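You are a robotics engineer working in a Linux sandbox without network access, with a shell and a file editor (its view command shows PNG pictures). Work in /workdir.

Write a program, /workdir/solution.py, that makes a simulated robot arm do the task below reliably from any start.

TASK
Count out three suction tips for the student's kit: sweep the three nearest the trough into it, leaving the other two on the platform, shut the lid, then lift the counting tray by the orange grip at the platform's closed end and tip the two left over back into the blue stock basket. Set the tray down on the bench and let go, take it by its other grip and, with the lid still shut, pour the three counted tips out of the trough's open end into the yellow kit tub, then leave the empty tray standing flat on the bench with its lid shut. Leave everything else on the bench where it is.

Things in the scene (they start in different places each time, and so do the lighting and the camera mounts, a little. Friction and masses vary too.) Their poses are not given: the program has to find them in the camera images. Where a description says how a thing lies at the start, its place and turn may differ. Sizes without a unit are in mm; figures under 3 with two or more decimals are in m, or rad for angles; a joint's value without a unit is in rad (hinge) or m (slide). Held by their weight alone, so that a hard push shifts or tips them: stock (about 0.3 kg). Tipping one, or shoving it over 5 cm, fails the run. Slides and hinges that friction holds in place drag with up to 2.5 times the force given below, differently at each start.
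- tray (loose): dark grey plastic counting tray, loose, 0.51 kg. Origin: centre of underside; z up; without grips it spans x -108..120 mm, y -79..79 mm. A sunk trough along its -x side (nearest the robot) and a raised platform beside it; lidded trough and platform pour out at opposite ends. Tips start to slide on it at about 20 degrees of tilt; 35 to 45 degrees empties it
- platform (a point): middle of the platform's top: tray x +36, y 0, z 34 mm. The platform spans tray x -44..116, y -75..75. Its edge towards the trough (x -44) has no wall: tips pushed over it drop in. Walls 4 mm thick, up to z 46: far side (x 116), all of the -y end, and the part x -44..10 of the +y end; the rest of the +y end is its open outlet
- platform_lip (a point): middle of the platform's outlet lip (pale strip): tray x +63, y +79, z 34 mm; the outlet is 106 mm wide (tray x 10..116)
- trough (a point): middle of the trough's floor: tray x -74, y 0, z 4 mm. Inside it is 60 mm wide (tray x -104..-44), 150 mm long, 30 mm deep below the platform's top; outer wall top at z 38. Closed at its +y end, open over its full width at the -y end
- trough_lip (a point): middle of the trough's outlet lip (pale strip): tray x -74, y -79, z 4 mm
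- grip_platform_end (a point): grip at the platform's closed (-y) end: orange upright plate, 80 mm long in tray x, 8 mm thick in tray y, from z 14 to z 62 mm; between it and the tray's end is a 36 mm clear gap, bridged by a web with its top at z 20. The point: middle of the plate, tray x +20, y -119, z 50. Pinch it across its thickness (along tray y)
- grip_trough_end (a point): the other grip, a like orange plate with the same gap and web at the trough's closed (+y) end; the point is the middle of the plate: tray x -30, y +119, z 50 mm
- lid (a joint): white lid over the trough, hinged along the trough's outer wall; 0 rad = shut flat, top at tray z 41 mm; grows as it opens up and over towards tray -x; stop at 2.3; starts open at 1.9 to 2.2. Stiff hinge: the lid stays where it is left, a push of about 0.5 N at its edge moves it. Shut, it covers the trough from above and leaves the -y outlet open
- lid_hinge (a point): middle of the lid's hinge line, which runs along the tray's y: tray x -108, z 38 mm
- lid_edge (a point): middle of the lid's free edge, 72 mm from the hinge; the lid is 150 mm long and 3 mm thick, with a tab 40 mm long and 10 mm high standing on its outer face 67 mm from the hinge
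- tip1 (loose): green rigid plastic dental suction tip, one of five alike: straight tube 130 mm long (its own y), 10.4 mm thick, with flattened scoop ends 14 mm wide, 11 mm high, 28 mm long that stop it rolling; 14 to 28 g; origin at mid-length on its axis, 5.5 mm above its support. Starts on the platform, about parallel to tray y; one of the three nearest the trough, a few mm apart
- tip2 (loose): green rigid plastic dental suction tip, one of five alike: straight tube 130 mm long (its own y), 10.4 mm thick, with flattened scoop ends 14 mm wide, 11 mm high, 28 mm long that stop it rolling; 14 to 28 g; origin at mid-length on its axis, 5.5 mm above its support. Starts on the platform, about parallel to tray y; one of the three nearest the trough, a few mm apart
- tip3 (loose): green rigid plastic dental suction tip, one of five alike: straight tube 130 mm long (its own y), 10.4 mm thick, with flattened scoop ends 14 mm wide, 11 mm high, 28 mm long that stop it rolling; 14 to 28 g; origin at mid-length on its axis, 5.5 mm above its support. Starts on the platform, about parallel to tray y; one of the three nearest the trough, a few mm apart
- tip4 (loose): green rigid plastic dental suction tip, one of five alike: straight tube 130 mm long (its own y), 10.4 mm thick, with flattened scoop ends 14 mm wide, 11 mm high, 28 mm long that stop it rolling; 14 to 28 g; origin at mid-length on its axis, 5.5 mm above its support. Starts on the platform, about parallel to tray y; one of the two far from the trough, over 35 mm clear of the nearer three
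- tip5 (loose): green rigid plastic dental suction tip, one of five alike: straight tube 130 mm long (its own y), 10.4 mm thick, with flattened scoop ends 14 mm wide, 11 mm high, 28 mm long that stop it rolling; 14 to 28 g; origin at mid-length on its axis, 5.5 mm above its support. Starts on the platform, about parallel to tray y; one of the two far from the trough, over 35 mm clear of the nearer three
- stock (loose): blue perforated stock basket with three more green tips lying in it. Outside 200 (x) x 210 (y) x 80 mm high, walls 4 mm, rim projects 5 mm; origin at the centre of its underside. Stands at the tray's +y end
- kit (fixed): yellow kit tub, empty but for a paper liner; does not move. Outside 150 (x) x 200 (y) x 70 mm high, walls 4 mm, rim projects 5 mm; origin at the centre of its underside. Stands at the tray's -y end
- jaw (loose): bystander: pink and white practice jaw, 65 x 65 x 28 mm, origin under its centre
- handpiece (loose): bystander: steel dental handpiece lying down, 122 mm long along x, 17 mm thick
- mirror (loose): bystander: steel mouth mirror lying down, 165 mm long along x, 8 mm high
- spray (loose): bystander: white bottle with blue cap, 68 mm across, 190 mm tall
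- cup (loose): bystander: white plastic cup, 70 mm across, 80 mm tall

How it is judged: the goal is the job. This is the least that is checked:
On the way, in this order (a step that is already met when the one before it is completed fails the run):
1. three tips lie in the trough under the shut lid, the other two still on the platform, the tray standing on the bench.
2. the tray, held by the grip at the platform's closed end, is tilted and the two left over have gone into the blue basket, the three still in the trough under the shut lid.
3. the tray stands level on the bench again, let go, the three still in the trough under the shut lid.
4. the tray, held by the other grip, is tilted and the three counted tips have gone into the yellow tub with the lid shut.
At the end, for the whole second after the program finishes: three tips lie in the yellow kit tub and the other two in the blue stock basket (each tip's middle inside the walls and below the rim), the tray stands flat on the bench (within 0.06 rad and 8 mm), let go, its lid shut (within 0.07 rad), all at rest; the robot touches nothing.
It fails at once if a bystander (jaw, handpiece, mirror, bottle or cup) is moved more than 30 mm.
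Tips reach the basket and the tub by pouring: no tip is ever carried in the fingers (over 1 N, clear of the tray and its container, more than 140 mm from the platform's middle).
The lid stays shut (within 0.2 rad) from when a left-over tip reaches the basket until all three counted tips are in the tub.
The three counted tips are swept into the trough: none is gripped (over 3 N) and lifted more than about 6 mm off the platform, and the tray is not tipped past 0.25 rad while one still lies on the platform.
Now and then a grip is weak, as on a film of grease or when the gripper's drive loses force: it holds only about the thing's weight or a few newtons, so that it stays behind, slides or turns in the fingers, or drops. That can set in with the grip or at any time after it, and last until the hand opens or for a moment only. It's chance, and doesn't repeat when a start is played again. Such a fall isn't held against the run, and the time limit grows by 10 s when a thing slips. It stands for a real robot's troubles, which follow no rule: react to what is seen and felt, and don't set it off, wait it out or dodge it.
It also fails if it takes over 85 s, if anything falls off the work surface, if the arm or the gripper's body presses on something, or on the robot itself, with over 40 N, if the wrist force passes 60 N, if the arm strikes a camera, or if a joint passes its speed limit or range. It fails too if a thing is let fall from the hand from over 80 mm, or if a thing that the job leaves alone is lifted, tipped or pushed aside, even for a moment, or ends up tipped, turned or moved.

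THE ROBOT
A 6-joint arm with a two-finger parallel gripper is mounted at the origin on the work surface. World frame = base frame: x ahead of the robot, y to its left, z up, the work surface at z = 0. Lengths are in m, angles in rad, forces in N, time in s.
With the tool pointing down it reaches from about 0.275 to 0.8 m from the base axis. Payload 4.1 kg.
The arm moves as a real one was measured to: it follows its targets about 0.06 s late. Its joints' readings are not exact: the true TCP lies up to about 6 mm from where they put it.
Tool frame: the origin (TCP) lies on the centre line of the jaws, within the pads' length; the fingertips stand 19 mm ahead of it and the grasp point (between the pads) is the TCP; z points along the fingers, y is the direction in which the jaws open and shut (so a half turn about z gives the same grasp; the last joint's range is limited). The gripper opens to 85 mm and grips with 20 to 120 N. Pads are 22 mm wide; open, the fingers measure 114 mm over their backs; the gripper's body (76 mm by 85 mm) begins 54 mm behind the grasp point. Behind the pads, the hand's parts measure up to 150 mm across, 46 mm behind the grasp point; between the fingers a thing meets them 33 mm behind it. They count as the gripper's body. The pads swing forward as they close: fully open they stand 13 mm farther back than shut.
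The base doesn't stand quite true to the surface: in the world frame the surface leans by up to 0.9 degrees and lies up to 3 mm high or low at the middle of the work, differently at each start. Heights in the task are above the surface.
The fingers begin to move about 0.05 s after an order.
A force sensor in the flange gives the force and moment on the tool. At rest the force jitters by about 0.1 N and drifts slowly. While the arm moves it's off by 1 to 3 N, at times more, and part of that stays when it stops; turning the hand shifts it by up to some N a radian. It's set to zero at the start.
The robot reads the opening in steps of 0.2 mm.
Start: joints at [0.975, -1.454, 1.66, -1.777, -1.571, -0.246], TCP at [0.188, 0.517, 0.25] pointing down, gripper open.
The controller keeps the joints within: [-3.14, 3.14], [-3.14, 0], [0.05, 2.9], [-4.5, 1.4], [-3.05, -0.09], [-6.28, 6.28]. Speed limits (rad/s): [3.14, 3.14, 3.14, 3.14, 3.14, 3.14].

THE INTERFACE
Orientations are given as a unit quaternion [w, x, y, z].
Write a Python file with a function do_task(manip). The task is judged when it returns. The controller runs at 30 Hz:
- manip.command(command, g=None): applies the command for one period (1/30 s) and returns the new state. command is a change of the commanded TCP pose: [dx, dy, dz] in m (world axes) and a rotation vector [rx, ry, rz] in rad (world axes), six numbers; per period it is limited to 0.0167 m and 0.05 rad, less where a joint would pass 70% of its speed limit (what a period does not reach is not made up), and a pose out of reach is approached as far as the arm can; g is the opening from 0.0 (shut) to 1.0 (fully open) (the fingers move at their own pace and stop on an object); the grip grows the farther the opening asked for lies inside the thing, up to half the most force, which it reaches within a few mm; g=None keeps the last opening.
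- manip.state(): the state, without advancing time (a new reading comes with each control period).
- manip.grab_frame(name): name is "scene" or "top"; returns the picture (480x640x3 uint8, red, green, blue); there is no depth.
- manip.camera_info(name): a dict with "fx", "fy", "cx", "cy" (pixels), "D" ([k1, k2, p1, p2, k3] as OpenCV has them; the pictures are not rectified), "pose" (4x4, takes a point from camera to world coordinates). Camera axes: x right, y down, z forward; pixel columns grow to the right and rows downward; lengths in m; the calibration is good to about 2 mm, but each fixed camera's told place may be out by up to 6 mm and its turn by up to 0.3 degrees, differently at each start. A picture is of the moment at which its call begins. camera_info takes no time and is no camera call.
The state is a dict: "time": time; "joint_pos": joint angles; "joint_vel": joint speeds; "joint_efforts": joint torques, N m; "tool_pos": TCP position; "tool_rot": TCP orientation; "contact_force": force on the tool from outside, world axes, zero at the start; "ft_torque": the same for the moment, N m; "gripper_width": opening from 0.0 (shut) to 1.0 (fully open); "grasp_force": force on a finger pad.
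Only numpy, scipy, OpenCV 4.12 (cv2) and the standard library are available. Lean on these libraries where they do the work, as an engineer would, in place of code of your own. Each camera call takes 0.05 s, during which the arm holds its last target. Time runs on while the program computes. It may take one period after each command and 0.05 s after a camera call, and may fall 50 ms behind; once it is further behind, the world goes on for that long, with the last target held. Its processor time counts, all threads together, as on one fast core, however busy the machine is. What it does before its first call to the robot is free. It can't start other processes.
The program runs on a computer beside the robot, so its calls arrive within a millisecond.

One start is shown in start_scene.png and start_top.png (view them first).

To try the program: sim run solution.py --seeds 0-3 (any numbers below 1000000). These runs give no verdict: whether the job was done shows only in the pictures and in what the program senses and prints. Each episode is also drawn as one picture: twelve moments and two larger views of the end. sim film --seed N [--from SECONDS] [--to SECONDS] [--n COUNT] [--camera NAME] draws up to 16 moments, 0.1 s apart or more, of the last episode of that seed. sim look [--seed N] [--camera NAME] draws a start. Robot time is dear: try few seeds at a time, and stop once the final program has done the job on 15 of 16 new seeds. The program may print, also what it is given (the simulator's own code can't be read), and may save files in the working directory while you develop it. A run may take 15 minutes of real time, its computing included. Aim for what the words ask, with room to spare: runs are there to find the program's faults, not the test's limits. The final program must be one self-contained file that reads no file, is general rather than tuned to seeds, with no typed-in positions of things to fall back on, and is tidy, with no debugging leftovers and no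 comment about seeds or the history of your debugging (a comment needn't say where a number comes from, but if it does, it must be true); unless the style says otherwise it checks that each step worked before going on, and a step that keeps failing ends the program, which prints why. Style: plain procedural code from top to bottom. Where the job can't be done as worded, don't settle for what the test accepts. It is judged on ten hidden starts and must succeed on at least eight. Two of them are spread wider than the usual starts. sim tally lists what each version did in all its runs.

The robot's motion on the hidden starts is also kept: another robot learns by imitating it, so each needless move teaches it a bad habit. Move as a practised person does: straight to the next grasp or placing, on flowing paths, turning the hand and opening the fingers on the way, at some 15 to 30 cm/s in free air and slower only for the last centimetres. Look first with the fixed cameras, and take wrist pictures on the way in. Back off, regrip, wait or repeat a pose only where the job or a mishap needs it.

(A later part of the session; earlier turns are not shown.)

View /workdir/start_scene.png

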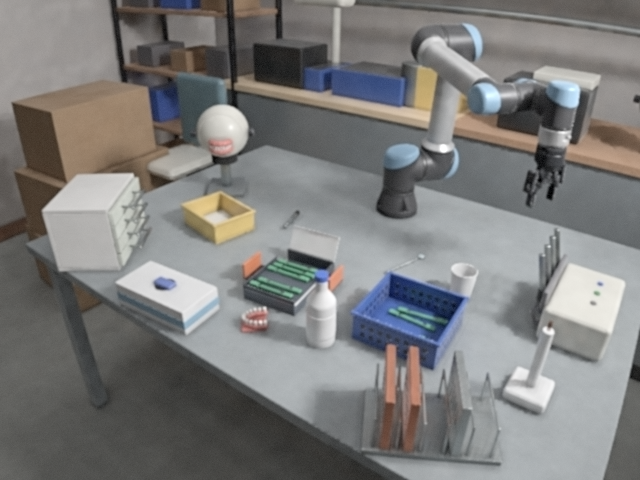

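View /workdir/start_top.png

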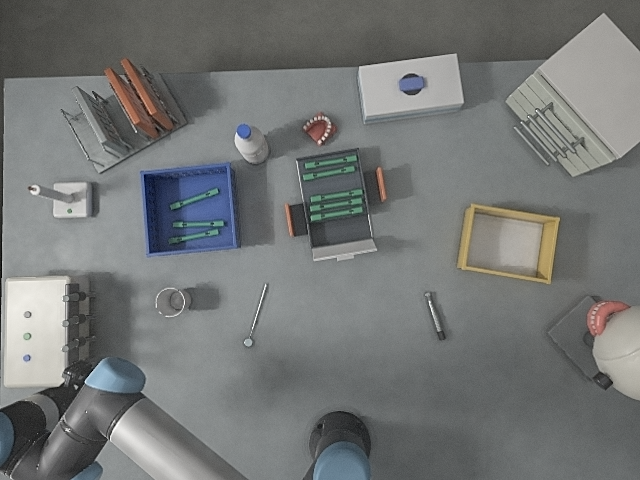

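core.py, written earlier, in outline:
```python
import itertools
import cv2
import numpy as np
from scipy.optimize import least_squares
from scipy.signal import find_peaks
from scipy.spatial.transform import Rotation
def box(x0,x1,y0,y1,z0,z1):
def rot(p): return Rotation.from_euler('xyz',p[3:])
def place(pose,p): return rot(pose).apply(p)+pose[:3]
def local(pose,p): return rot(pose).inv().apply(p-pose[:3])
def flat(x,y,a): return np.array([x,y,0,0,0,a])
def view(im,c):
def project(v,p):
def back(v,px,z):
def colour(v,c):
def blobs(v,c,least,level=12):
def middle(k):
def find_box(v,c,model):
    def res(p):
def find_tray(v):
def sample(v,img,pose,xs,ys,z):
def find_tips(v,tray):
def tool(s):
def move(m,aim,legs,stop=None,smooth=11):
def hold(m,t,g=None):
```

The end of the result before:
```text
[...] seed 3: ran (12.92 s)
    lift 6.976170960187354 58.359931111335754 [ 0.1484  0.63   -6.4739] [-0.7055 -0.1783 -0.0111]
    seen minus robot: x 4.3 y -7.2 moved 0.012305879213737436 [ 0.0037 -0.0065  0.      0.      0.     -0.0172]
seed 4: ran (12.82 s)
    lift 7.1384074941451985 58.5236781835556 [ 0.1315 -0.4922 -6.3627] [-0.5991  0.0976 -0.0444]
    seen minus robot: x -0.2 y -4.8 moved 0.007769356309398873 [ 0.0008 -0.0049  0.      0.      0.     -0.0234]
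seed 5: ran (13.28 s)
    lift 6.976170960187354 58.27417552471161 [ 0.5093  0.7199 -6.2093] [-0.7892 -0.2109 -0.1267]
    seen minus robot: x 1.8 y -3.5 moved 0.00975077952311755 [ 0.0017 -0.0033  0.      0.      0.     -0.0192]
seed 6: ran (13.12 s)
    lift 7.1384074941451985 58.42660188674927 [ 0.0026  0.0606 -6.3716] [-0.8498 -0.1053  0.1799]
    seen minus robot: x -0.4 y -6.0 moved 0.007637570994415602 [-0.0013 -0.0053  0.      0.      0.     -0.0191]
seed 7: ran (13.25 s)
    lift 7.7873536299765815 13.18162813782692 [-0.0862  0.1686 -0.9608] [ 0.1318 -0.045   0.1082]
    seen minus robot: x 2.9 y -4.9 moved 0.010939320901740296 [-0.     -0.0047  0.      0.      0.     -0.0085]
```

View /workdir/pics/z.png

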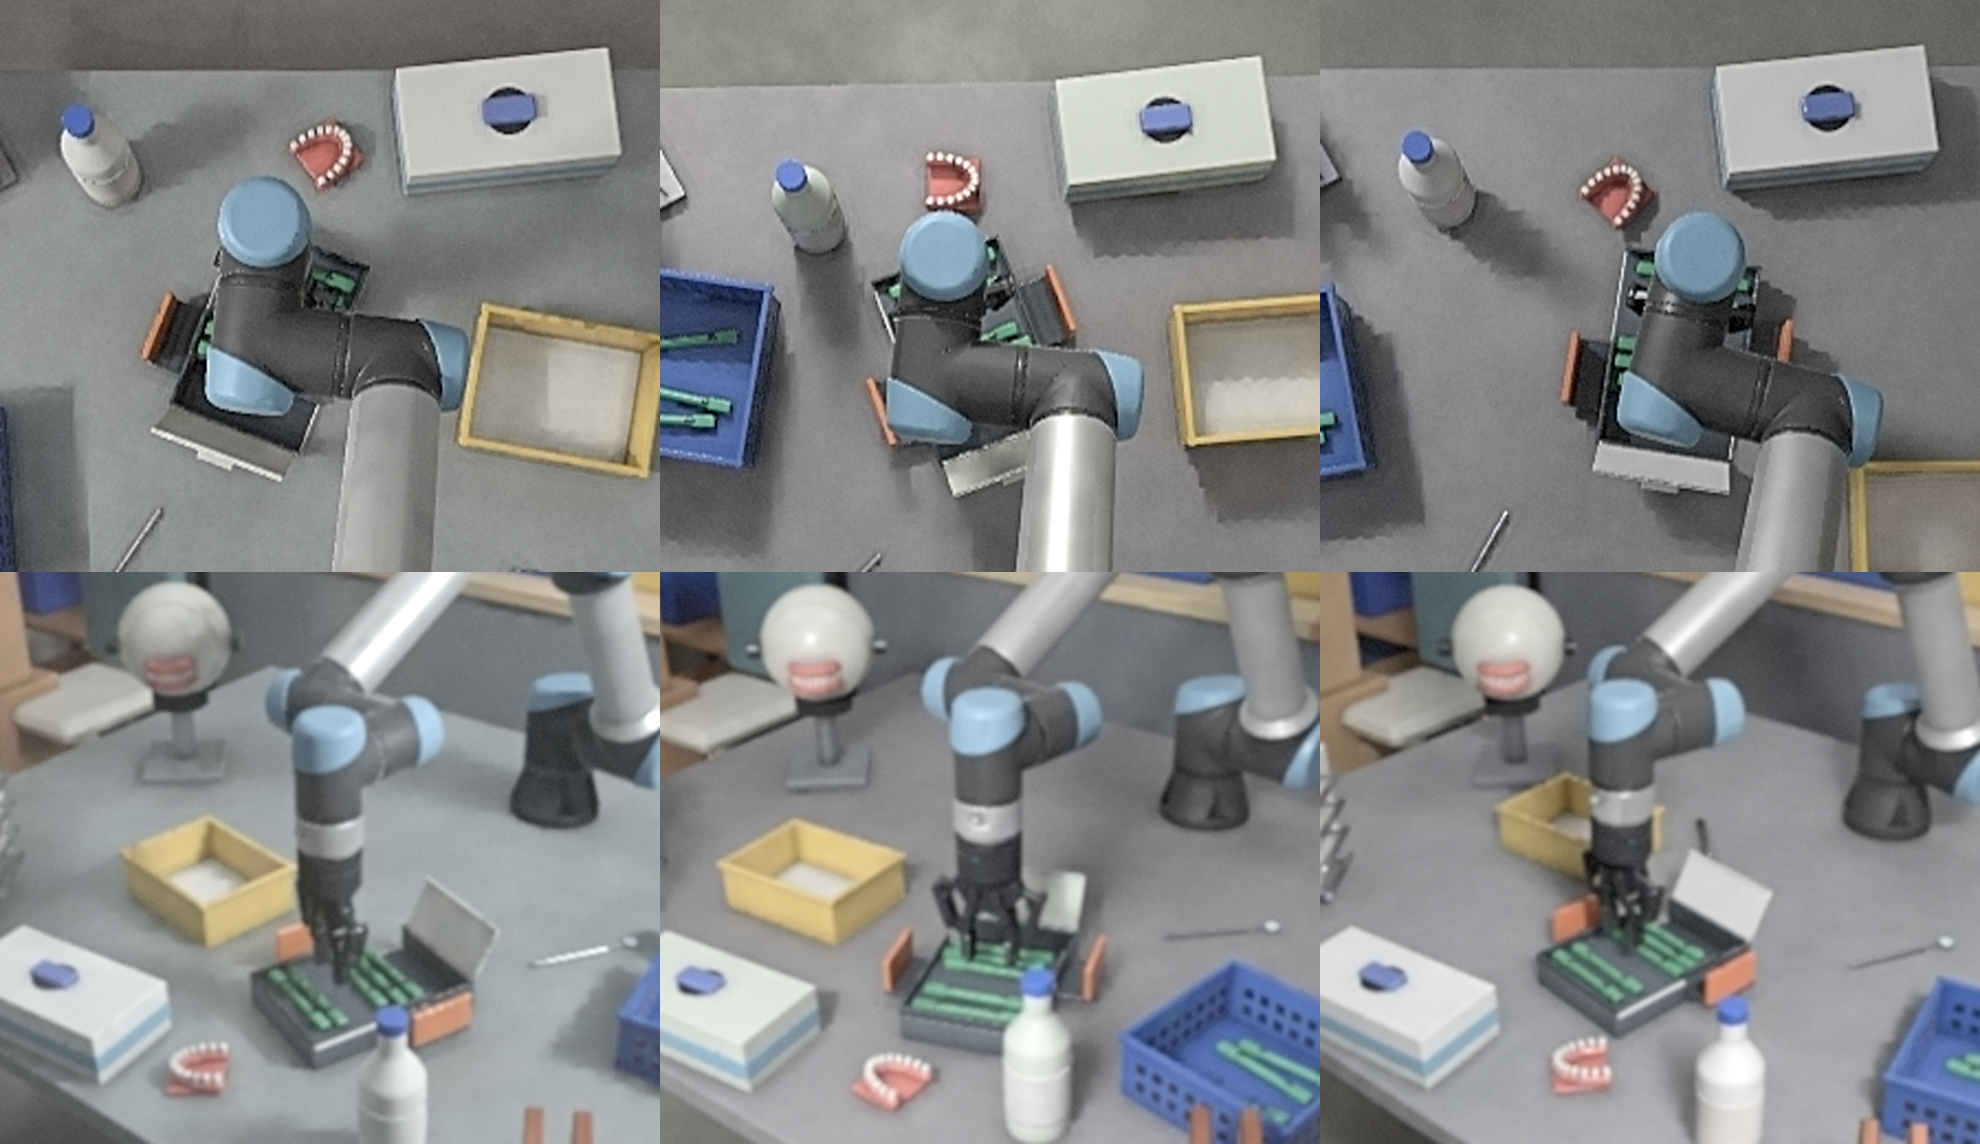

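```bash
cd /workdir; cat > t2.py <<'E'
from core import *
import pickle,os
np.set_printoptions(precision=1,suppress=True,linewidth=200)
R=[pickle.load(open('p/%02d.pkl'%k,'rb')) for k in range(len(os.listdir('p')))]
for H in(.29,.30,.31,.32,.33,.34,.35):
  E=[];rr=[]
  for r in R:
    im,c,s=r['1top']; v=view(im,c); p=s['tool_pos']+[0,0,H]; px=project(v,p)[0]
    k=min(blobs(v,'sky',500,10),key=lambda k:np.linalg.norm(middle(k)-px))
    d=back(v,middle(k),p[2])[0]-p; d=rot(r['t']).inv().apply(d)[:2]
    E.append(np.r_[d,d-r['err']]*1000); rr.append(np.sqrt(cv2.contourArea(k)/np.pi)*(v['T'][2,3]-p[2])/505*1000)
  E=np.array(E); print(H,E[:,2:].mean(0),E[:,2:].std(0),np.mean(rr).round(1))
  if H==.32: print(np.c_[E,rr])
out=[]
for r in R[:6]:
    v=view(*r['0top'][:2]); t=r['t']
    a=sample(v,v['im'],t,np.arange(.14,-.17,-.0005),np.arange(.15,-.15,-.0005),.042)[...,::-1].copy()
    cv2.rectangle(a,(300-158,280-240),(300+158,280+216),(0,0,255),1); out.append(a)
cv2.imwrite('pics/z.png',np.vstack([np.hstack(out[:3]),np.hstack(out[3:])]))
E
python3 t2.py
```

View /workdir/pics/z.png

```text
0.29 [-4.3  0.5] [1.  1.1] 36.5
0.3 [-6.7  0.2] [1.3 1.3] 36.1
0.31 [-9.2 -0.1] [1.7 1.8] 35.7
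0.32 [-11.6  -0.3] [2.1 2.5] 35.3
[[ -2.4  -5.4 -12.4  -5.5  34.9]
 [-10.7   6.9 -11.2   0.3  35.4]
 [ -8.8  -2.5 -10.6   1.   35.3]
 [ -8.8  -7.8  -8.5  -3.   35.1]
 [ -6.5  -6.6 -10.8   0.7  35. ]
 [ -3.3   1.7 -14.4   2.6  36. ]
 [-10.5  -4.4 -10.1   1.6  35.8]
 [-12.1  -5.4 -15.1  -0.4  35.1]]
0.33 [-14.1  -0.6] [2.5 3.2] 34.9
0.34 [-16.6  -0.9] [2.8 3.9] 34.5
0.35 [-19.   -1.2] [3.2 4.6] 34.1
```

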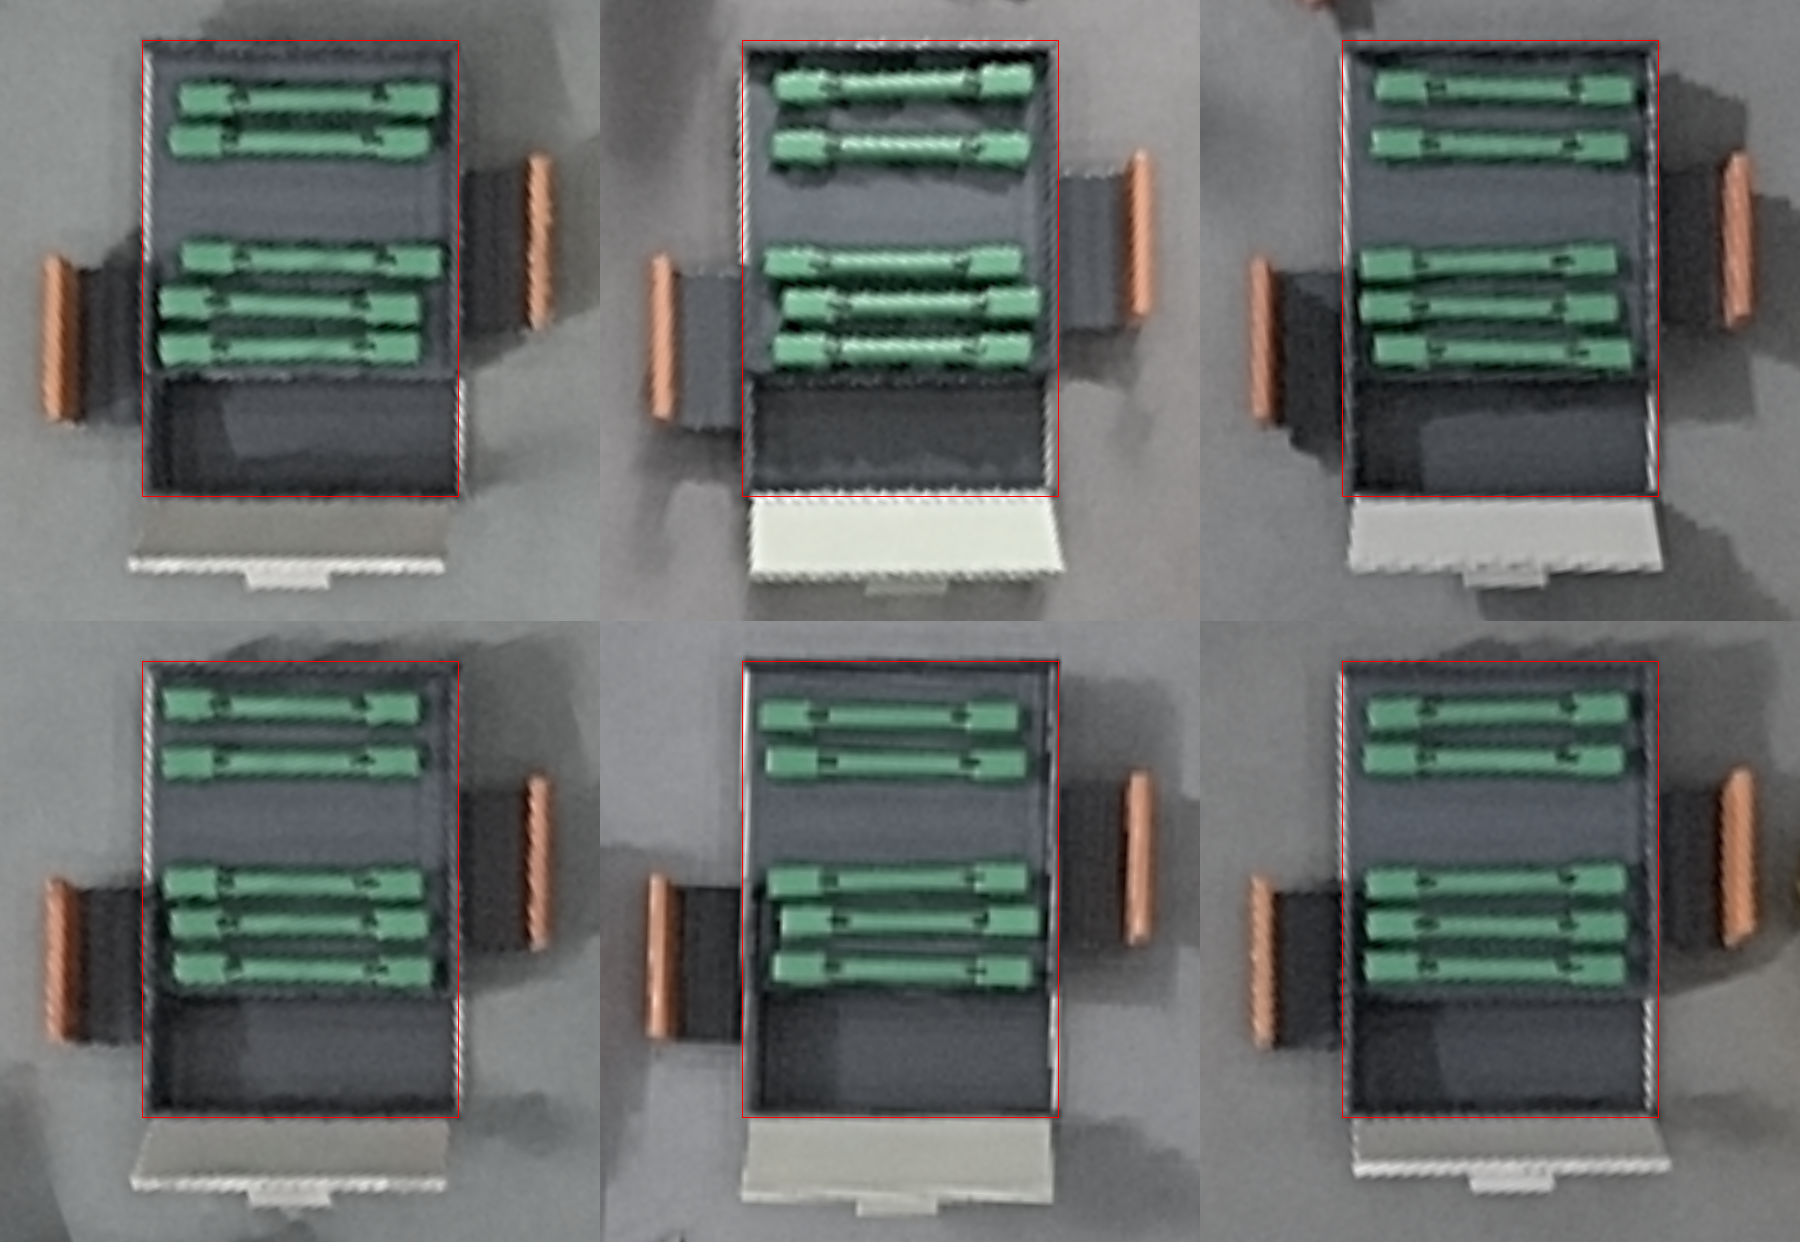

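```bash
cd /workdir; sed -i 's/for H in(.29.*/for H in(.27,.275,.28,.285,.29):/' t2.py; python3 t2.py
cat core.py > v1.py; cat >> v1.py <<'E'
def hand_for(tray,grip): return np.r_[place(tray,grip),tray[3:]]
def do_task(m):
    def look(n): return view(m.grab_frame(n),m.camera_info(n))
    v=look('top'); t,_=find_tray(v); x,_=find_tips(v,t); aim=tool(m.state())
    stock,_=find_box(v,'blue',STOCK); kit,_=find_box(v,'yellow',KIT)
    gx=(x[2]+x[3])/2
    up=at(t,gx,0,.15); mid=(aim+up)/2; mid[2]=.25
    move(m,aim,[(mid,.3,.68),(up,.3,None),(at(t,gx,0,.085),.2,None)])
    s=m.state(); v=look('top'); p=s['tool_pos']+[0,0,.28]; px=project(v,p)[0]
    k=min(blobs(v,'sky',500,10),key=lambda k:np.linalg.norm(middle(k)-px))
    d=back(v,middle(k),p[2])[0]-p+[.002,0,0]; print('cal',d)
    for o in(t,stock,kit): o[:3]-=d
    f0=m.state()['contact_force']
    move(m,aim,[(at(t,gx,0,.064),.08,None),(at(t,gx,0,.035),.025,None)],lambda s:s['contact_force'][2]-f0[2]>4,5)
    dz=m.state()['tool_pos'][2]-.0484; print('dz',dz)
    for o in(t,stock,kit): o[2]+=dz
    F=.0144
    move(m,aim,[(at(t,gx-.003,0,.037+F),.05,None),(at(t,-.047,0,.037+F),.09,None),(at(t,-.055,0,.07+F),.2,None),(at(t,-.085,0,.13+F),.25,None),(at(t,-.18,0,.13+F),.25,None),(at(t,-.18,0,.085+F),.2,None)],None,7)
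    look('top');look('scene')
    L=[]
    for a in np.linspace(2.2,.15,14):
        r=.072 if a>np.pi/2 else .06
        L.append((at(t,-.108+r*np.cos(a)-.003*np.sin(a)-.011,0,.038+r*np.sin(a)+.003*np.cos(a)-(r-.06)+F),.12,None))
    L.append((at(t,-.059,0,.038+F),.025,None))
    f0=m.state()['contact_force']
    move(m,aim,L,lambda s:s['contact_force'][2]-f0[2]>5,7)
    print('lid',local(t,m.state()['tool_pos'])-[0,0,F])
    for name,G,lip,c,sg,hz in(('A',[.02,-.119,.048],[.075,.079,.034],stock,1,.138),('B',[-.008,.119,.048],[-.074,-.079,.004],kit,-1,.108)):
        G=np.array(G); g=hand_for(t,G); U=np.array([0,0,1,0,0,0.])
        a=aim.copy(); a[2]=g[2]+.055
        move(m,aim,[(a,.2,None),(g+.055*U,.28,.29),(g+.03*U,.2,None),(g,.1,None)],None,9)
        look('top');look('scene')
        hold(m,.4,0); print(name,'grip',m.state()['grasp_force'],m.state()['time'])
        def pp(tilt,y,z):
            p=np.array([0,0,0,-sg*tilt,0,c[5]*.6]); p[:3]=place(c,[0,-sg*y,z])-place(p,lip); return hand_for(p,G)
        lv=pp(0,.055,max(hz,.1+lip[2]) if sg>0 else .1)
        u=g.copy(); u[2]=lv[2]
        move(m,aim,[(g+.015*U,.08,None),(u,.2,None),(lv,.22,None)]+[(pp(a,.055,hz),.13,None) for a in np.linspace(.1,.78,6)],None,13)
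        hold(m,.3); look('top');look('scene')
        move(m,aim,[(pp(a,.055,hz+.01),.22,None) for a in np.linspace(.65,.25,3)]+[(u,.25,None),(g+.02*U,.18,None),(g,.05,None)],None,13)
        look('top');look('scene')
        hold(m,.3,.29)
    move(m,aim,[(g+.08*U,.2,None)]); look('top');look('scene')
E
cat > harness.py <<'E'

import pickle as _pk, os as _os
_task=do_task
def do_task(m):
    np.set_printoptions(precision=4,suppress=True,linewidth=200)
    class W:
        log=[]; frames=[]
        def command(s,c,g=None): r=m.command(c,g); s.log.append(dict(r,g=g)); return r
        def state(s): return m.state()
        def camera_info(s,n): return m.camera_info(n)
        def grab_frame(s,n): st=m.state(); im=m.grab_frame(n); s.frames.append((n,im,m.camera_info(n),st)); return im
    w=W()
    try: _task(w)
    finally:
        n0=len(w.frames); w.grab_frame('top'); w.grab_frame('scene')
        key='%05d'%(abs(m.camera_info('top')['pose'][:3,3].sum())*1e7%1e5)
        _pk.dump((w.log,w.frames),open('r/'+key+'.pkl','wb')); print('log',key)
E
mkdir -p r; cat v1.py harness.py > dev.py; sim run dev.py --seeds 0-2
```

```text
0.27 [0.6 1. ] [0.6 1.8] 37.3
0.275 [-0.6  0.9] [0.7 1.5] 37.1
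0.28 [-1.8  0.8] [0.7 1.3] 36.9
0.285 [-3.   0.6] [0.8 1.1] 36.7
0.29 [-4.3  0.5] [1.  1.1] 36.5
seed 0: ran (30.53 s)
  peaks (forces smoothed over 0.04 s; joint_speed as a share of its limit): {'wrist_N': 25.94, 'joint_speed': 0.33}
  printed:
    cal [ 0.0093 -0.0017 -0.    ]
    dz 0.0037314755070238653
    lid [-0.0592  0.0001  0.0409]
    A grip 58.69286298751831 10.4667
    B grip 59.33852255344391 21.1333
    log 37140
seed 1: ran (30.03 s)
  peaks (forces smoothed over 0.04 s; joint_speed as a share of its limit): {'wrist_N': 30.9, 'joint_speed': 0.35}
  printed:
    cal [-0.0002  0.0044 -0.    ]
    dz -0.0012252537738104072
    lid [-0.0593 -0.0001  0.0418]
    A grip 58.379074931144714 10.6
    B grip 58.78654897212982 20.6
    log 42170
seed 2: ran (30.36 s, 0.06 s of it while the program computed)
  peaks (forces smoothed over 0.04 s; joint_speed as a share of its limit): {'wrist_N': 30.93, 'joint_speed': 0.37}
  printed:
    cal [ 0.0097 -0.004   0.    ]
    dz -0.0010461522242533883
    lid [-0.0591  0.0001  0.0409]
    A grip 58.323567509651184 11.1
    B grip 59.62065875530243 21.3667
    log 15058
seed 0 drawn, picture: /workdir/pics/film_27_0.png
seed 1 drawn, picture: /workdir/pics/film_27_1.png
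seed 2 drawn, picture: /workdir/pics/film_27_2.png
3 run
```

View /workdir/pics/film_27_0.png

```bash
cd /workdir; cat > fr.py <<'E'
import pickle,sys,cv2,numpy as np
log,fr=pickle.load(open('r/%s.pkl'%sys.argv[1],'rb'))
sel=[int(a) for a in sys.argv[2:]] or range(len(fr))
o=[]
for i in sel:
    n,im,c,s=fr[i]; a=(im[70:340,70:550] if n=='top' else im[110:380,90:570])[...,::-1].copy()
    cv2.putText(a,'%d %.1f'%(i,s['time']),(5,15),0,.5,(0,0,255)); o.append(a)
w=4 if len(o)>6 else 2
while len(o)%w: o.append(o[0]*0)
im=np.vstack([np.hstack(o[i:i+w]) for i in range(0,len(o),w)])
cv2.imwrite('pics/z.png',im if w==4 else cv2.resize(im,None,fx=2,fy=2,interpolation=2))
E
cat > lg.py <<'E'
import pickle,sys,numpy as np
from core import tool
np.set_printoptions(precision=3,suppress=True,linewidth=200,floatmode='fixed',sign=' ')
log,fr=pickle.load(open('r/%s.pkl'%sys.argv[1],'rb')); a,b,k=float(sys.argv[2]),float(sys.argv[3]),int(sys.argv[4])
for s in [s for s in log if a<=s['time']<=b][::k]: print('%.2f'%s['time'],tool(s)[[0,1,2,3,5]],'F %5.1f %5.1f %5.1f'%tuple(s['contact_force']),'T %5.2f %5.2f %5.2f'%tuple(s['ft_torque']),'w %.1f gf %.0f'%(s['gripper_width']*85,s['grasp_force']))
E
python3 fr.py 37140 2 3 4 5 6 7 8 9 10 11 12 13 14 15 16 17; python3 lg.py 37140 3 31 6
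```

View /workdir/pics/z.png

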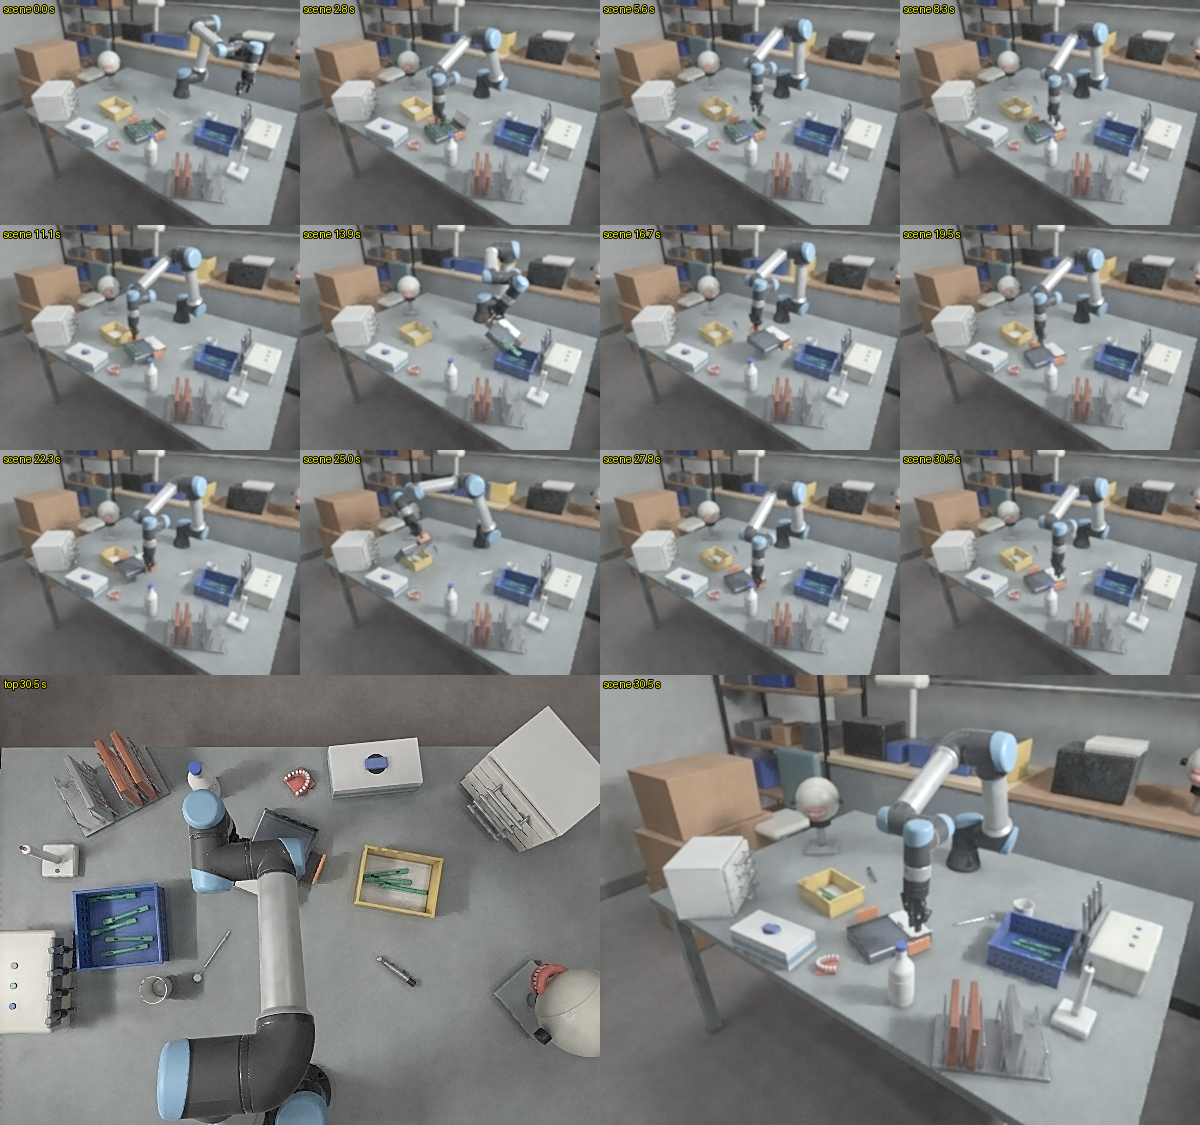

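```text
3.07 [ 0.659  0.059  0.085 -0.000 -0.367] F   5.4  -7.5   0.1 T -0.24 -0.20 -0.09 w 57.8 gf 0
3.27 [ 0.656  0.060  0.077  0.000 -0.367] F   5.4  -7.6   0.6 T -0.25 -0.19 -0.08 w 57.8 gf 0
3.47 [ 0.650  0.061  0.064 -0.000 -0.367] F   4.4  -7.2  -0.3 T -0.23 -0.11 -0.07 w 57.8 gf 0
3.67 [ 0.650  0.061  0.059 -0.000 -0.367] F   5.0  -7.7  -0.2 T -0.26 -0.18 -0.08 w 57.8 gf 0
3.87 [ 0.650  0.061  0.054 -0.000 -0.367] F   5.1  -7.8  -0.1 T -0.25 -0.16 -0.09 w 57.8 gf 0
4.07 [ 0.650  0.061  0.052  0.000 -0.367] F   4.1  -8.9   7.4 T -0.42 -0.01 -0.07 w 57.8 gf 3
4.27 [ 0.643  0.064  0.055  0.000 -0.368] F   6.0  -8.4   0.2 T -0.28 -0.22 -0.10 w 57.8 gf 0
4.47 [ 0.627  0.070  0.055  0.000 -0.367] F   5.5  -7.3  -0.5 T -0.28 -0.23 -0.09 w 57.8 gf 0
4.67 [ 0.611  0.076  0.055  0.000 -0.367] F   5.4  -8.4  -0.6 T -0.27 -0.20 -0.09 w 57.8 gf 0
4.87 [ 0.594  0.083  0.055 -0.000 -0.367] F   5.4  -8.2  -0.0 T -0.27 -0.17 -0.08 w 57.8 gf 0
5.07 [ 0.578  0.089  0.055 -0.000 -0.367] F   5.5  -8.2  -1.0 T -0.25 -0.19 -0.10 w 57.8 gf 0
5.27 [ 0.565  0.094  0.069 -0.000 -0.367] F   5.7  -8.6  -1.0 T -0.25 -0.18 -0.07 w 57.8 gf 0
5.47 [ 0.553  0.098  0.105 -0.000 -0.368] F   4.8  -7.8  -0.3 T -0.27 -0.18 -0.08 w 57.8 gf 0
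5.67 [ 0.533  0.106  0.143  0.000 -0.368] F   7.4  -8.2   2.4 T -0.35 -0.33 -0.08 w 57.8 gf 0
5.87 [ 0.492  0.122  0.148  0.000 -0.368] F   5.6  -8.7   0.1 T -0.27 -0.19 -0.08 w 57.8 gf 0
6.07 [ 0.451  0.138  0.145  0.000 -0.367] F   3.4  -6.2   2.3 T -0.12  0.07 -0.09 w 57.8 gf 0
6.27 [ 0.445  0.140  0.113  0.000 -0.367] F   4.1  -8.2  -1.3 T -0.25 -0.14 -0.09 w 57.8 gf 0
6.57 [ 0.445  0.140  0.103 -0.000 -0.367] F   4.1  -7.7   0.1 T -0.22 -0.09 -0.08 w 57.8 gf 0
6.77 [ 0.458  0.135  0.102 -0.000 -0.367] F   4.7  -8.0  -1.2 T -0.27 -0.13 -0.07 w 57.8 gf 0
6.97 [ 0.477  0.128  0.111 -0.000 -0.367] F   3.4  -7.4   0.7 T -0.16  0.12 -0.05 w 57.8 gf 1
7.17 [ 0.497  0.120  0.116  0.000 -0.367] F   4.5  -6.4   1.6 T -0.13 -0.02 -0.04 w 57.8 gf 0
7.37 [ 0.515  0.113  0.114  0.000 -0.367] F   4.5  -7.0   0.9 T -0.14 -0.02 -0.07 w 57.8 gf 0
7.57 [ 0.531  0.107  0.107  0.000 -0.367] F   4.8  -7.1   0.5 T -0.17 -0.10 -0.09 w 57.8 gf 0
7.77 [ 0.545  0.102  0.094  0.000 -0.367] F   4.8  -7.2   1.0 T -0.18 -0.18 -0.07 w 57.8 gf 0
7.97 [ 0.554  0.098  0.078  0.000 -0.367] F   5.1  -7.6   1.0 T -0.22 -0.24 -0.08 w 57.8 gf 0
8.17 [ 0.557  0.097  0.066 -0.000 -0.368] F   4.9  -7.6   0.5 T -0.23 -0.23 -0.09 w 57.8 gf 0
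8.37 [ 0.557  0.097  0.061  0.000 -0.367] F   5.2  -8.2   0.6 T -0.25 -0.27 -0.09 w 57.8 gf 0
8.57 [ 0.558  0.097  0.059  0.001 -0.367] F   0.2  -8.2  12.2 T -0.03  1.18  0.08 w 57.8 gf 6
8.77 [ 0.557  0.097  0.079 -0.000 -0.367] F   6.2  -7.6  -0.9 T -0.24 -0.16 -0.08 w 57.8 gf 0
8.97 [ 0.561  0.082  0.106  0.001 -0.366] F   4.2  -6.9   1.9 T -0.04 -0.12 -0.09 w 51.9 gf 0
9.17 [ 0.572  0.031  0.107  0.000 -0.367] F   5.4  -7.8  -0.4 T -0.25 -0.18 -0.09 w 24.8 gf 0
9.37 [ 0.584 -0.021  0.106 -0.000 -0.368] F   5.2  -8.5   0.6 T -0.40 -0.20 -0.09 w 24.7 gf 0
9.57 [ 0.589 -0.043  0.086 -0.000 -0.368] F   5.5  -8.4   0.0 T -0.34 -0.17 -0.08 w 24.7 gf 0
9.77 [ 0.589 -0.043  0.063 -0.000 -0.367] F   4.7  -7.3   0.2 T -0.28 -0.17 -0.10 w 24.7 gf 0
9.97 [ 0.588 -0.043  0.052 -0.000 -0.367] F   4.5  -7.9  -0.5 T -0.27 -0.17 -0.10 w 24.7 gf 0
10.27 [ 0.589 -0.043  0.052  0.000 -0.367] F   2.9  -6.8   1.6 T  0.28  0.21  0.42 w 7.1 gf 59
10.47 [ 0.589 -0.043  0.052  0.000 -0.367] F   3.2  -7.4   2.9 T  0.16  0.18  0.34 w 7.1 gf 59
10.67 [ 0.588 -0.042  0.053  0.000 -0.367] F   4.7  -6.7  -2.2 T  0.08 -0.04  0.18 w 7.1 gf 58
10.87 [ 0.588 -0.043  0.064 -0.001 -0.367] F   4.5  -8.1  -7.3 T -0.99 -0.01 -0.08 w 7.1 gf 58
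11.07 [ 0.588 -0.043  0.095 -0.001 -0.367] F   5.5  -7.5  -7.2 T -0.95 -0.02 -0.07 w 7.1 gf 58
11.27 [ 0.588 -0.042  0.133 -0.001 -0.366] F   5.2  -8.4  -5.0 T -1.07 -0.13 -0.12 w 7.1 gf 59
11.47 [ 0.577 -0.027  0.154 -0.001 -0.342] F   5.8  -9.1  -6.2 T -1.10 -0.20 -0.13 w 7.1 gf 59
11.67 [ 0.552  0.008  0.155 -0.001 -0.289] F   5.2  -8.1  -5.5 T -0.95 -0.09 -0.07 w 7.1 gf 58
11.87 [ 0.527  0.043  0.155 -0.001 -0.234] F   4.1  -7.3  -6.1 T -0.94 -0.13 -0.07 w 7.1 gf 58
12.07 [ 0.501  0.079  0.155 -0.001 -0.179] F   5.7  -6.8  -6.3 T -0.93 -0.16 -0.05 w 7.1 gf 58
12.27 [ 0.476  0.114  0.155 -0.001 -0.125] F   4.9  -5.7  -6.4 T -0.91 -0.20 -0.07 w 7.1 gf 58
12.47 [ 0.450  0.149  0.155 -0.001 -0.070] F   4.8  -4.6  -5.6 T -0.88 -0.27 -0.09 w 7.1 gf 58
12.67 [ 0.425  0.185  0.155 -0.001 -0.015] F   4.2  -6.0  -6.4 T -0.86 -0.26 -0.06 w 7.1 gf 58
12.87 [ 0.401  0.217  0.157 -0.009  0.036] F   3.8  -4.3  -6.7 T -0.65 -0.12 -0.01 w 7.1 gf 58
13.07 [ 0.393  0.230  0.170 -0.078  0.053] F   5.3  -4.2  -6.3 T -0.55 -0.26 -0.02 w 7.1 gf 58
13.27 [ 0.393  0.234  0.190 -0.179  0.053] F   4.4  -4.6  -6.6 T -0.31 -0.32 -0.04 w 7.1 gf 59
13.47 [ 0.393  0.240  0.209 -0.280  0.053] F   4.4  -4.9  -6.0 T  0.06 -0.29 -0.05 w 7.1 gf 59
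13.67 [ 0.392  0.248  0.228 -0.382  0.053] F   5.4  -5.2  -6.4 T  0.38 -0.30  0.02 w 7.1 gf 59
13.87 [ 0.392  0.258  0.246 -0.484  0.053] F   4.3  -5.4  -6.3 T  0.72 -0.24  0.03 w 7.1 gf 59
14.07 [ 0.391  0.270  0.262 -0.586  0.053] F   5.0  -5.0  -5.7 T  1.07 -0.21 -0.07 w 7.1 gf 61
14.27 [ 0.391  0.283  0.278 -0.688  0.053] F   5.0  -6.5  -6.7 T  1.32 -0.29  0.08 w 7.0 gf 64
14.47 [ 0.390  0.294  0.288 -0.766  0.053] F   5.3  -5.1  -5.9 T  1.67 -0.19  0.07 w 7.0 gf 64
14.67 [ 0.390  0.296  0.290 -0.780  0.053] F   5.0  -6.0  -6.5 T  1.65 -0.21  0.04 w 7.0 gf 64
14.87 [ 0.390  0.296  0.291 -0.780  0.053] F   5.0  -5.7  -6.6 T  1.64 -0.19  0.08 w 7.0 gf 64
15.17 [ 0.390  0.295  0.290 -0.774  0.053] F   4.3  -4.7  -6.5 T  1.68 -0.18  0.04 w 7.0 gf 64
15.37 [ 0.391  0.283  0.283 -0.683  0.053] F   5.4  -5.2  -5.8 T  1.41 -0.25  0.04 w 7.0 gf 64
15.57 [ 0.392  0.263  0.261 -0.519  0.053] F   5.6  -5.8  -5.4 T  0.82 -0.26  0.02 w 7.0 gf 64
15.77 [ 0.393  0.246  0.232 -0.351  0.052] F   4.8  -4.9  -5.9 T  0.43 -0.17 -0.02 w 7.0 gf 64
15.97 [ 0.406  0.220  0.211 -0.241  0.025] F   4.2  -3.9  -6.9 T  0.08 -0.15 -0.03 w 7.0 gf 64
16.17 [ 0.433  0.181  0.202 -0.200 -0.033] F   4.9  -5.9  -5.9 T -0.22 -0.31 -0.03 w 7.0 gf 64
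16.37 [ 0.461  0.141  0.194 -0.164 -0.093] F   5.1  -7.2  -5.9 T -0.33 -0.29 -0.04 w 7.0 gf 64
16.57 [ 0.489  0.101  0.185 -0.128 -0.153] F   4.7  -5.9  -5.7 T -0.48 -0.28 -0.02 w 7.0 gf 64
16.77 [ 0.517  0.060  0.177 -0.092 -0.213] F   4.5  -6.6  -5.5 T -0.61 -0.22 -0.05 w 7.0 gf 64
16.97 [ 0.545  0.020  0.168 -0.057 -0.273] F   4.6  -7.4  -5.5 T -0.73 -0.17 -0.07 w 7.0 gf 64
17.17 [ 0.572 -0.019  0.160 -0.022 -0.332] F   5.5  -7.7  -4.3 T -0.96 -0.21 -0.13 w 7.0 gf 64
17.37 [ 0.588 -0.042  0.140 -0.002 -0.366] F   5.9  -9.1  -5.1 T -1.12 -0.20 -0.12 w 7.0 gf 64
17.57 [ 0.588 -0.043  0.107 -0.001 -0.367] F   4.9  -5.8  -6.9 T -0.91 -0.05 -0.09 w 7.0 gf 64
17.77 [ 0.588 -0.043  0.077 -0.001 -0.367] F   4.6  -7.5  -6.9 T -0.95 -0.06 -0.08 w 7.0 gf 64
17.97 [ 0.588 -0.043  0.063 -0.001 -0.367] F   5.1  -7.3  -5.1 T -0.90 -0.06 -0.10 w 7.0 gf 64
18.17 [ 0.588 -0.043  0.054 -0.000 -0.367] F   5.3 -10.2   0.1 T -0.35  0.18  0.00 w 7.0 gf 65
18.37 [ 0.589 -0.043  0.052 -0.000 -0.368] F   3.6 -10.0   4.7 T -0.17  0.44 -0.11 w 7.0 gf 66
18.67 [ 0.589 -0.043  0.052 -0.000 -0.367] F   4.9  -7.9  -0.0 T -0.27 -0.17 -0.09 w 24.5 gf 0
18.87 [ 0.589 -0.043  0.052 -0.000 -0.367] F   5.2  -7.7  -0.8 T -0.26 -0.18 -0.09 w 24.7 gf 0
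19.07 [ 0.588 -0.043  0.073 -0.000 -0.367] F   3.9  -8.0  -0.9 T -0.25 -0.16 -0.08 w 24.7 gf 0
19.27 [ 0.591 -0.033  0.104 -0.000 -0.368] F   3.5 -10.0   0.8 T -0.57 -0.12 -0.10 w 24.7 gf 0
19.47 [ 0.604  0.016  0.107  0.000 -0.368] F   4.0  -8.1  -0.5 T -0.26 -0.15 -0.09 w 24.7 gf 0
19.67 [ 0.617  0.070  0.107  0.000 -0.367] F   4.9  -7.4  -1.1 T -0.27 -0.15 -0.08 w 24.7 gf 0
19.87 [ 0.631  0.123  0.107  0.000 -0.367] F   4.1  -9.1  -1.1 T -0.26 -0.18 -0.09 w 24.7 gf 0
20.07 [ 0.644  0.175  0.105  0.000 -0.367] F   6.0  -6.3  -0.0 T -0.04 -0.24 -0.10 w 24.7 gf 0
20.27 [ 0.648  0.190  0.081  0.000 -0.367] F   5.2  -8.3  -0.3 T -0.24 -0.18 -0.08 w 24.7 gf 0
20.47 [ 0.648  0.190  0.060 -0.000 -0.367] F   4.9  -7.8  -0.2 T -0.26 -0.19 -0.08 w 24.7 gf 0
20.77 [ 0.648  0.190  0.052 -0.000 -0.367] F   5.1  -7.4   0.2 T -0.25 -0.16 -0.08 w 24.7 gf 0
20.97 [ 0.648  0.190  0.052  0.000 -0.367] F   4.6  -7.3   0.8 T  0.13 -0.11 -0.09 w 7.1 gf 59
21.17 [ 0.648  0.190  0.052  0.000 -0.367] F   4.5  -7.2   0.8 T  0.14 -0.15 -0.10 w 7.1 gf 59
21.37 [ 0.648  0.190  0.053 -0.000 -0.367] F   4.9  -7.3  -6.3 T  0.46 -0.41 -0.11 w 7.1 gf 58
21.57 [ 0.648  0.190  0.068 -0.000 -0.367] F   5.3  -6.9  -7.4 T  0.39 -0.43 -0.09 w 7.1 gf 58
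21.77 [ 0.648  0.190  0.101 -0.000 -0.367] F   5.4  -6.6  -5.2 T  0.36 -0.40 -0.09 w 7.1 gf 58
21.97 [ 0.648  0.186  0.135  0.000 -0.362] F   4.4  -5.3  -4.2 T  0.63 -0.33 -0.11 w 7.1 gf 59
22.17 [ 0.648  0.157  0.147  0.000 -0.325] F   4.9  -5.9  -5.7 T  0.46 -0.36 -0.10 w 7.1 gf 58
22.37 [ 0.648  0.114  0.147  0.000 -0.271] F   5.0  -5.2  -5.9 T  0.43 -0.35 -0.08 w 7.1 gf 58
22.57 [ 0.648  0.072  0.147  0.000 -0.217] F   4.8  -6.2  -4.8 T  0.44 -0.32 -0.07 w 7.1 gf 58
22.77 [ 0.647  0.029  0.147  0.001 -0.162] F   4.9  -6.6  -4.9 T  0.43 -0.29 -0.06 w 7.1 gf 58
22.97 [ 0.647 -0.005  0.152  0.021 -0.121] F   4.3  -7.3  -6.9 T  0.14 -0.29 -0.06 w 7.1 gf 58
23.17 [ 0.647 -0.015  0.172  0.097 -0.113] F   4.5  -5.1  -5.6 T  0.19 -0.21 -0.08 w 7.1 gf 58
23.37 [ 0.646 -0.022  0.192  0.195 -0.113] F   5.6  -5.1  -5.0 T -0.13 -0.17 -0.09 w 7.1 gf 58
23.57 [ 0.645 -0.032  0.211  0.297 -0.113] F   6.1  -5.7  -5.6 T -0.47 -0.12 -0.12 w 7.1 gf 59
23.77 [ 0.644 -0.043  0.228  0.399 -0.113] F   5.0  -4.7  -4.5 T -0.75 -0.08 -0.16 w 7.1 gf 59
23.97 [ 0.642 -0.055  0.245  0.501 -0.113] F   5.6  -6.0  -5.2 T -1.03  0.00 -0.16 w 7.1 gf 59
24.17 [ 0.641 -0.070  0.259  0.603 -0.113] F   5.1  -5.7  -4.2 T -1.34  0.05 -0.14 w 7.1 gf 60
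24.37 [ 0.639 -0.085  0.273  0.704 -0.113] F   4.7  -5.7  -4.0 T -1.58  0.09 -0.19 w 7.1 gf 59
24.57 [ 0.638 -0.097  0.281  0.772 -0.113] F   5.5  -5.9  -3.7 T -1.81  0.17 -0.19 w 7.1 gf 59
24.77 [ 0.638 -0.098  0.282  0.780 -0.113] F   4.9  -5.5  -4.2 T -1.76  0.16 -0.18 w 7.1 gf 59
24.97 [ 0.638 -0.098  0.282  0.780 -0.113] F   5.0  -5.3  -4.0 T -1.77  0.15 -0.19 w 7.1 gf 59
25.27 [ 0.638 -0.096  0.281  0.767 -0.113] F   5.1  -7.7  -4.5 T -1.87  0.16 -0.17 w 7.1 gf 59
25.47 [ 0.640 -0.079  0.274  0.658 -0.113] F   5.6  -6.1  -3.5 T -1.46  0.09 -0.18 w 7.1 gf 59
25.67 [ 0.642 -0.055  0.253  0.491 -0.113] F   4.1  -5.7  -3.5 T -0.97  0.01 -0.16 w 7.1 gf 59
25.87 [ 0.645 -0.033  0.225  0.325 -0.115] F   5.9  -6.9  -4.6 T -0.68 -0.07 -0.13 w 7.1 gf 59
26.07 [ 0.646  0.001  0.205  0.220 -0.146] F   4.8  -7.3  -3.9 T -0.34 -0.12 -0.11 w 7.1 gf 59
26.27 [ 0.646  0.047  0.190  0.165 -0.200] F   4.9  -6.4  -5.2 T -0.11 -0.15 -0.12 w 7.1 gf 59
26.47 [ 0.647  0.094  0.176  0.111 -0.254] F   5.8  -7.2  -4.5 T  0.04 -0.21 -0.10 w 7.1 gf 59
26.67 [ 0.647  0.140  0.162  0.057 -0.309] F   5.4  -6.2  -4.3 T  0.18 -0.25 -0.10 w 7.1 gf 59
26.87 [ 0.648  0.180  0.145  0.012 -0.355] F   3.5  -5.1  -4.1 T  0.58 -0.29 -0.12 w 7.1 gf 59
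27.07 [ 0.648  0.190  0.115  0.000 -0.367] F   5.9  -7.4  -4.8 T  0.35 -0.35 -0.08 w 7.1 gf 59
27.27 [ 0.648  0.190  0.081 -0.000 -0.367] F   5.5  -7.8  -6.0 T  0.34 -0.35 -0.10 w 7.1 gf 59
27.47 [ 0.648  0.190  0.064 -0.000 -0.367] F   4.8  -7.2  -4.6 T  0.32 -0.36 -0.09 w 7.1 gf 59
27.67 [ 0.648  0.190  0.055 -0.000 -0.367] F   4.7  -7.5  -5.3 T  0.31 -0.33 -0.09 w 7.1 gf 59
27.87 [ 0.648  0.190  0.052  0.000 -0.367] F   1.6  -7.0   3.8 T  0.04  0.19 -0.19 w 7.1 gf 61
28.17 [ 0.648  0.190  0.052  0.000 -0.367] F   5.0  -7.4   0.4 T -0.26 -0.17 -0.09 w 22.9 gf 0
28.37 [ 0.648  0.190  0.052  0.000 -0.367] F   4.7  -7.6   0.1 T -0.23 -0.15 -0.08 w 24.7 gf 0
28.57 [ 0.648  0.189  0.064 -0.001 -0.367] F   5.3  -8.1  -1.8 T -0.25 -0.19 -0.06 w 24.7 gf 0
28.77 [ 0.648  0.190  0.102 -0.000 -0.367] F   4.6  -8.3  -0.2 T -0.27 -0.19 -0.07 w 24.7 gf 0
28.97 [ 0.648  0.190  0.130  0.001 -0.367] F   5.6  -7.2   1.4 T -0.26 -0.17 -0.08 w 24.7 gf 0
```

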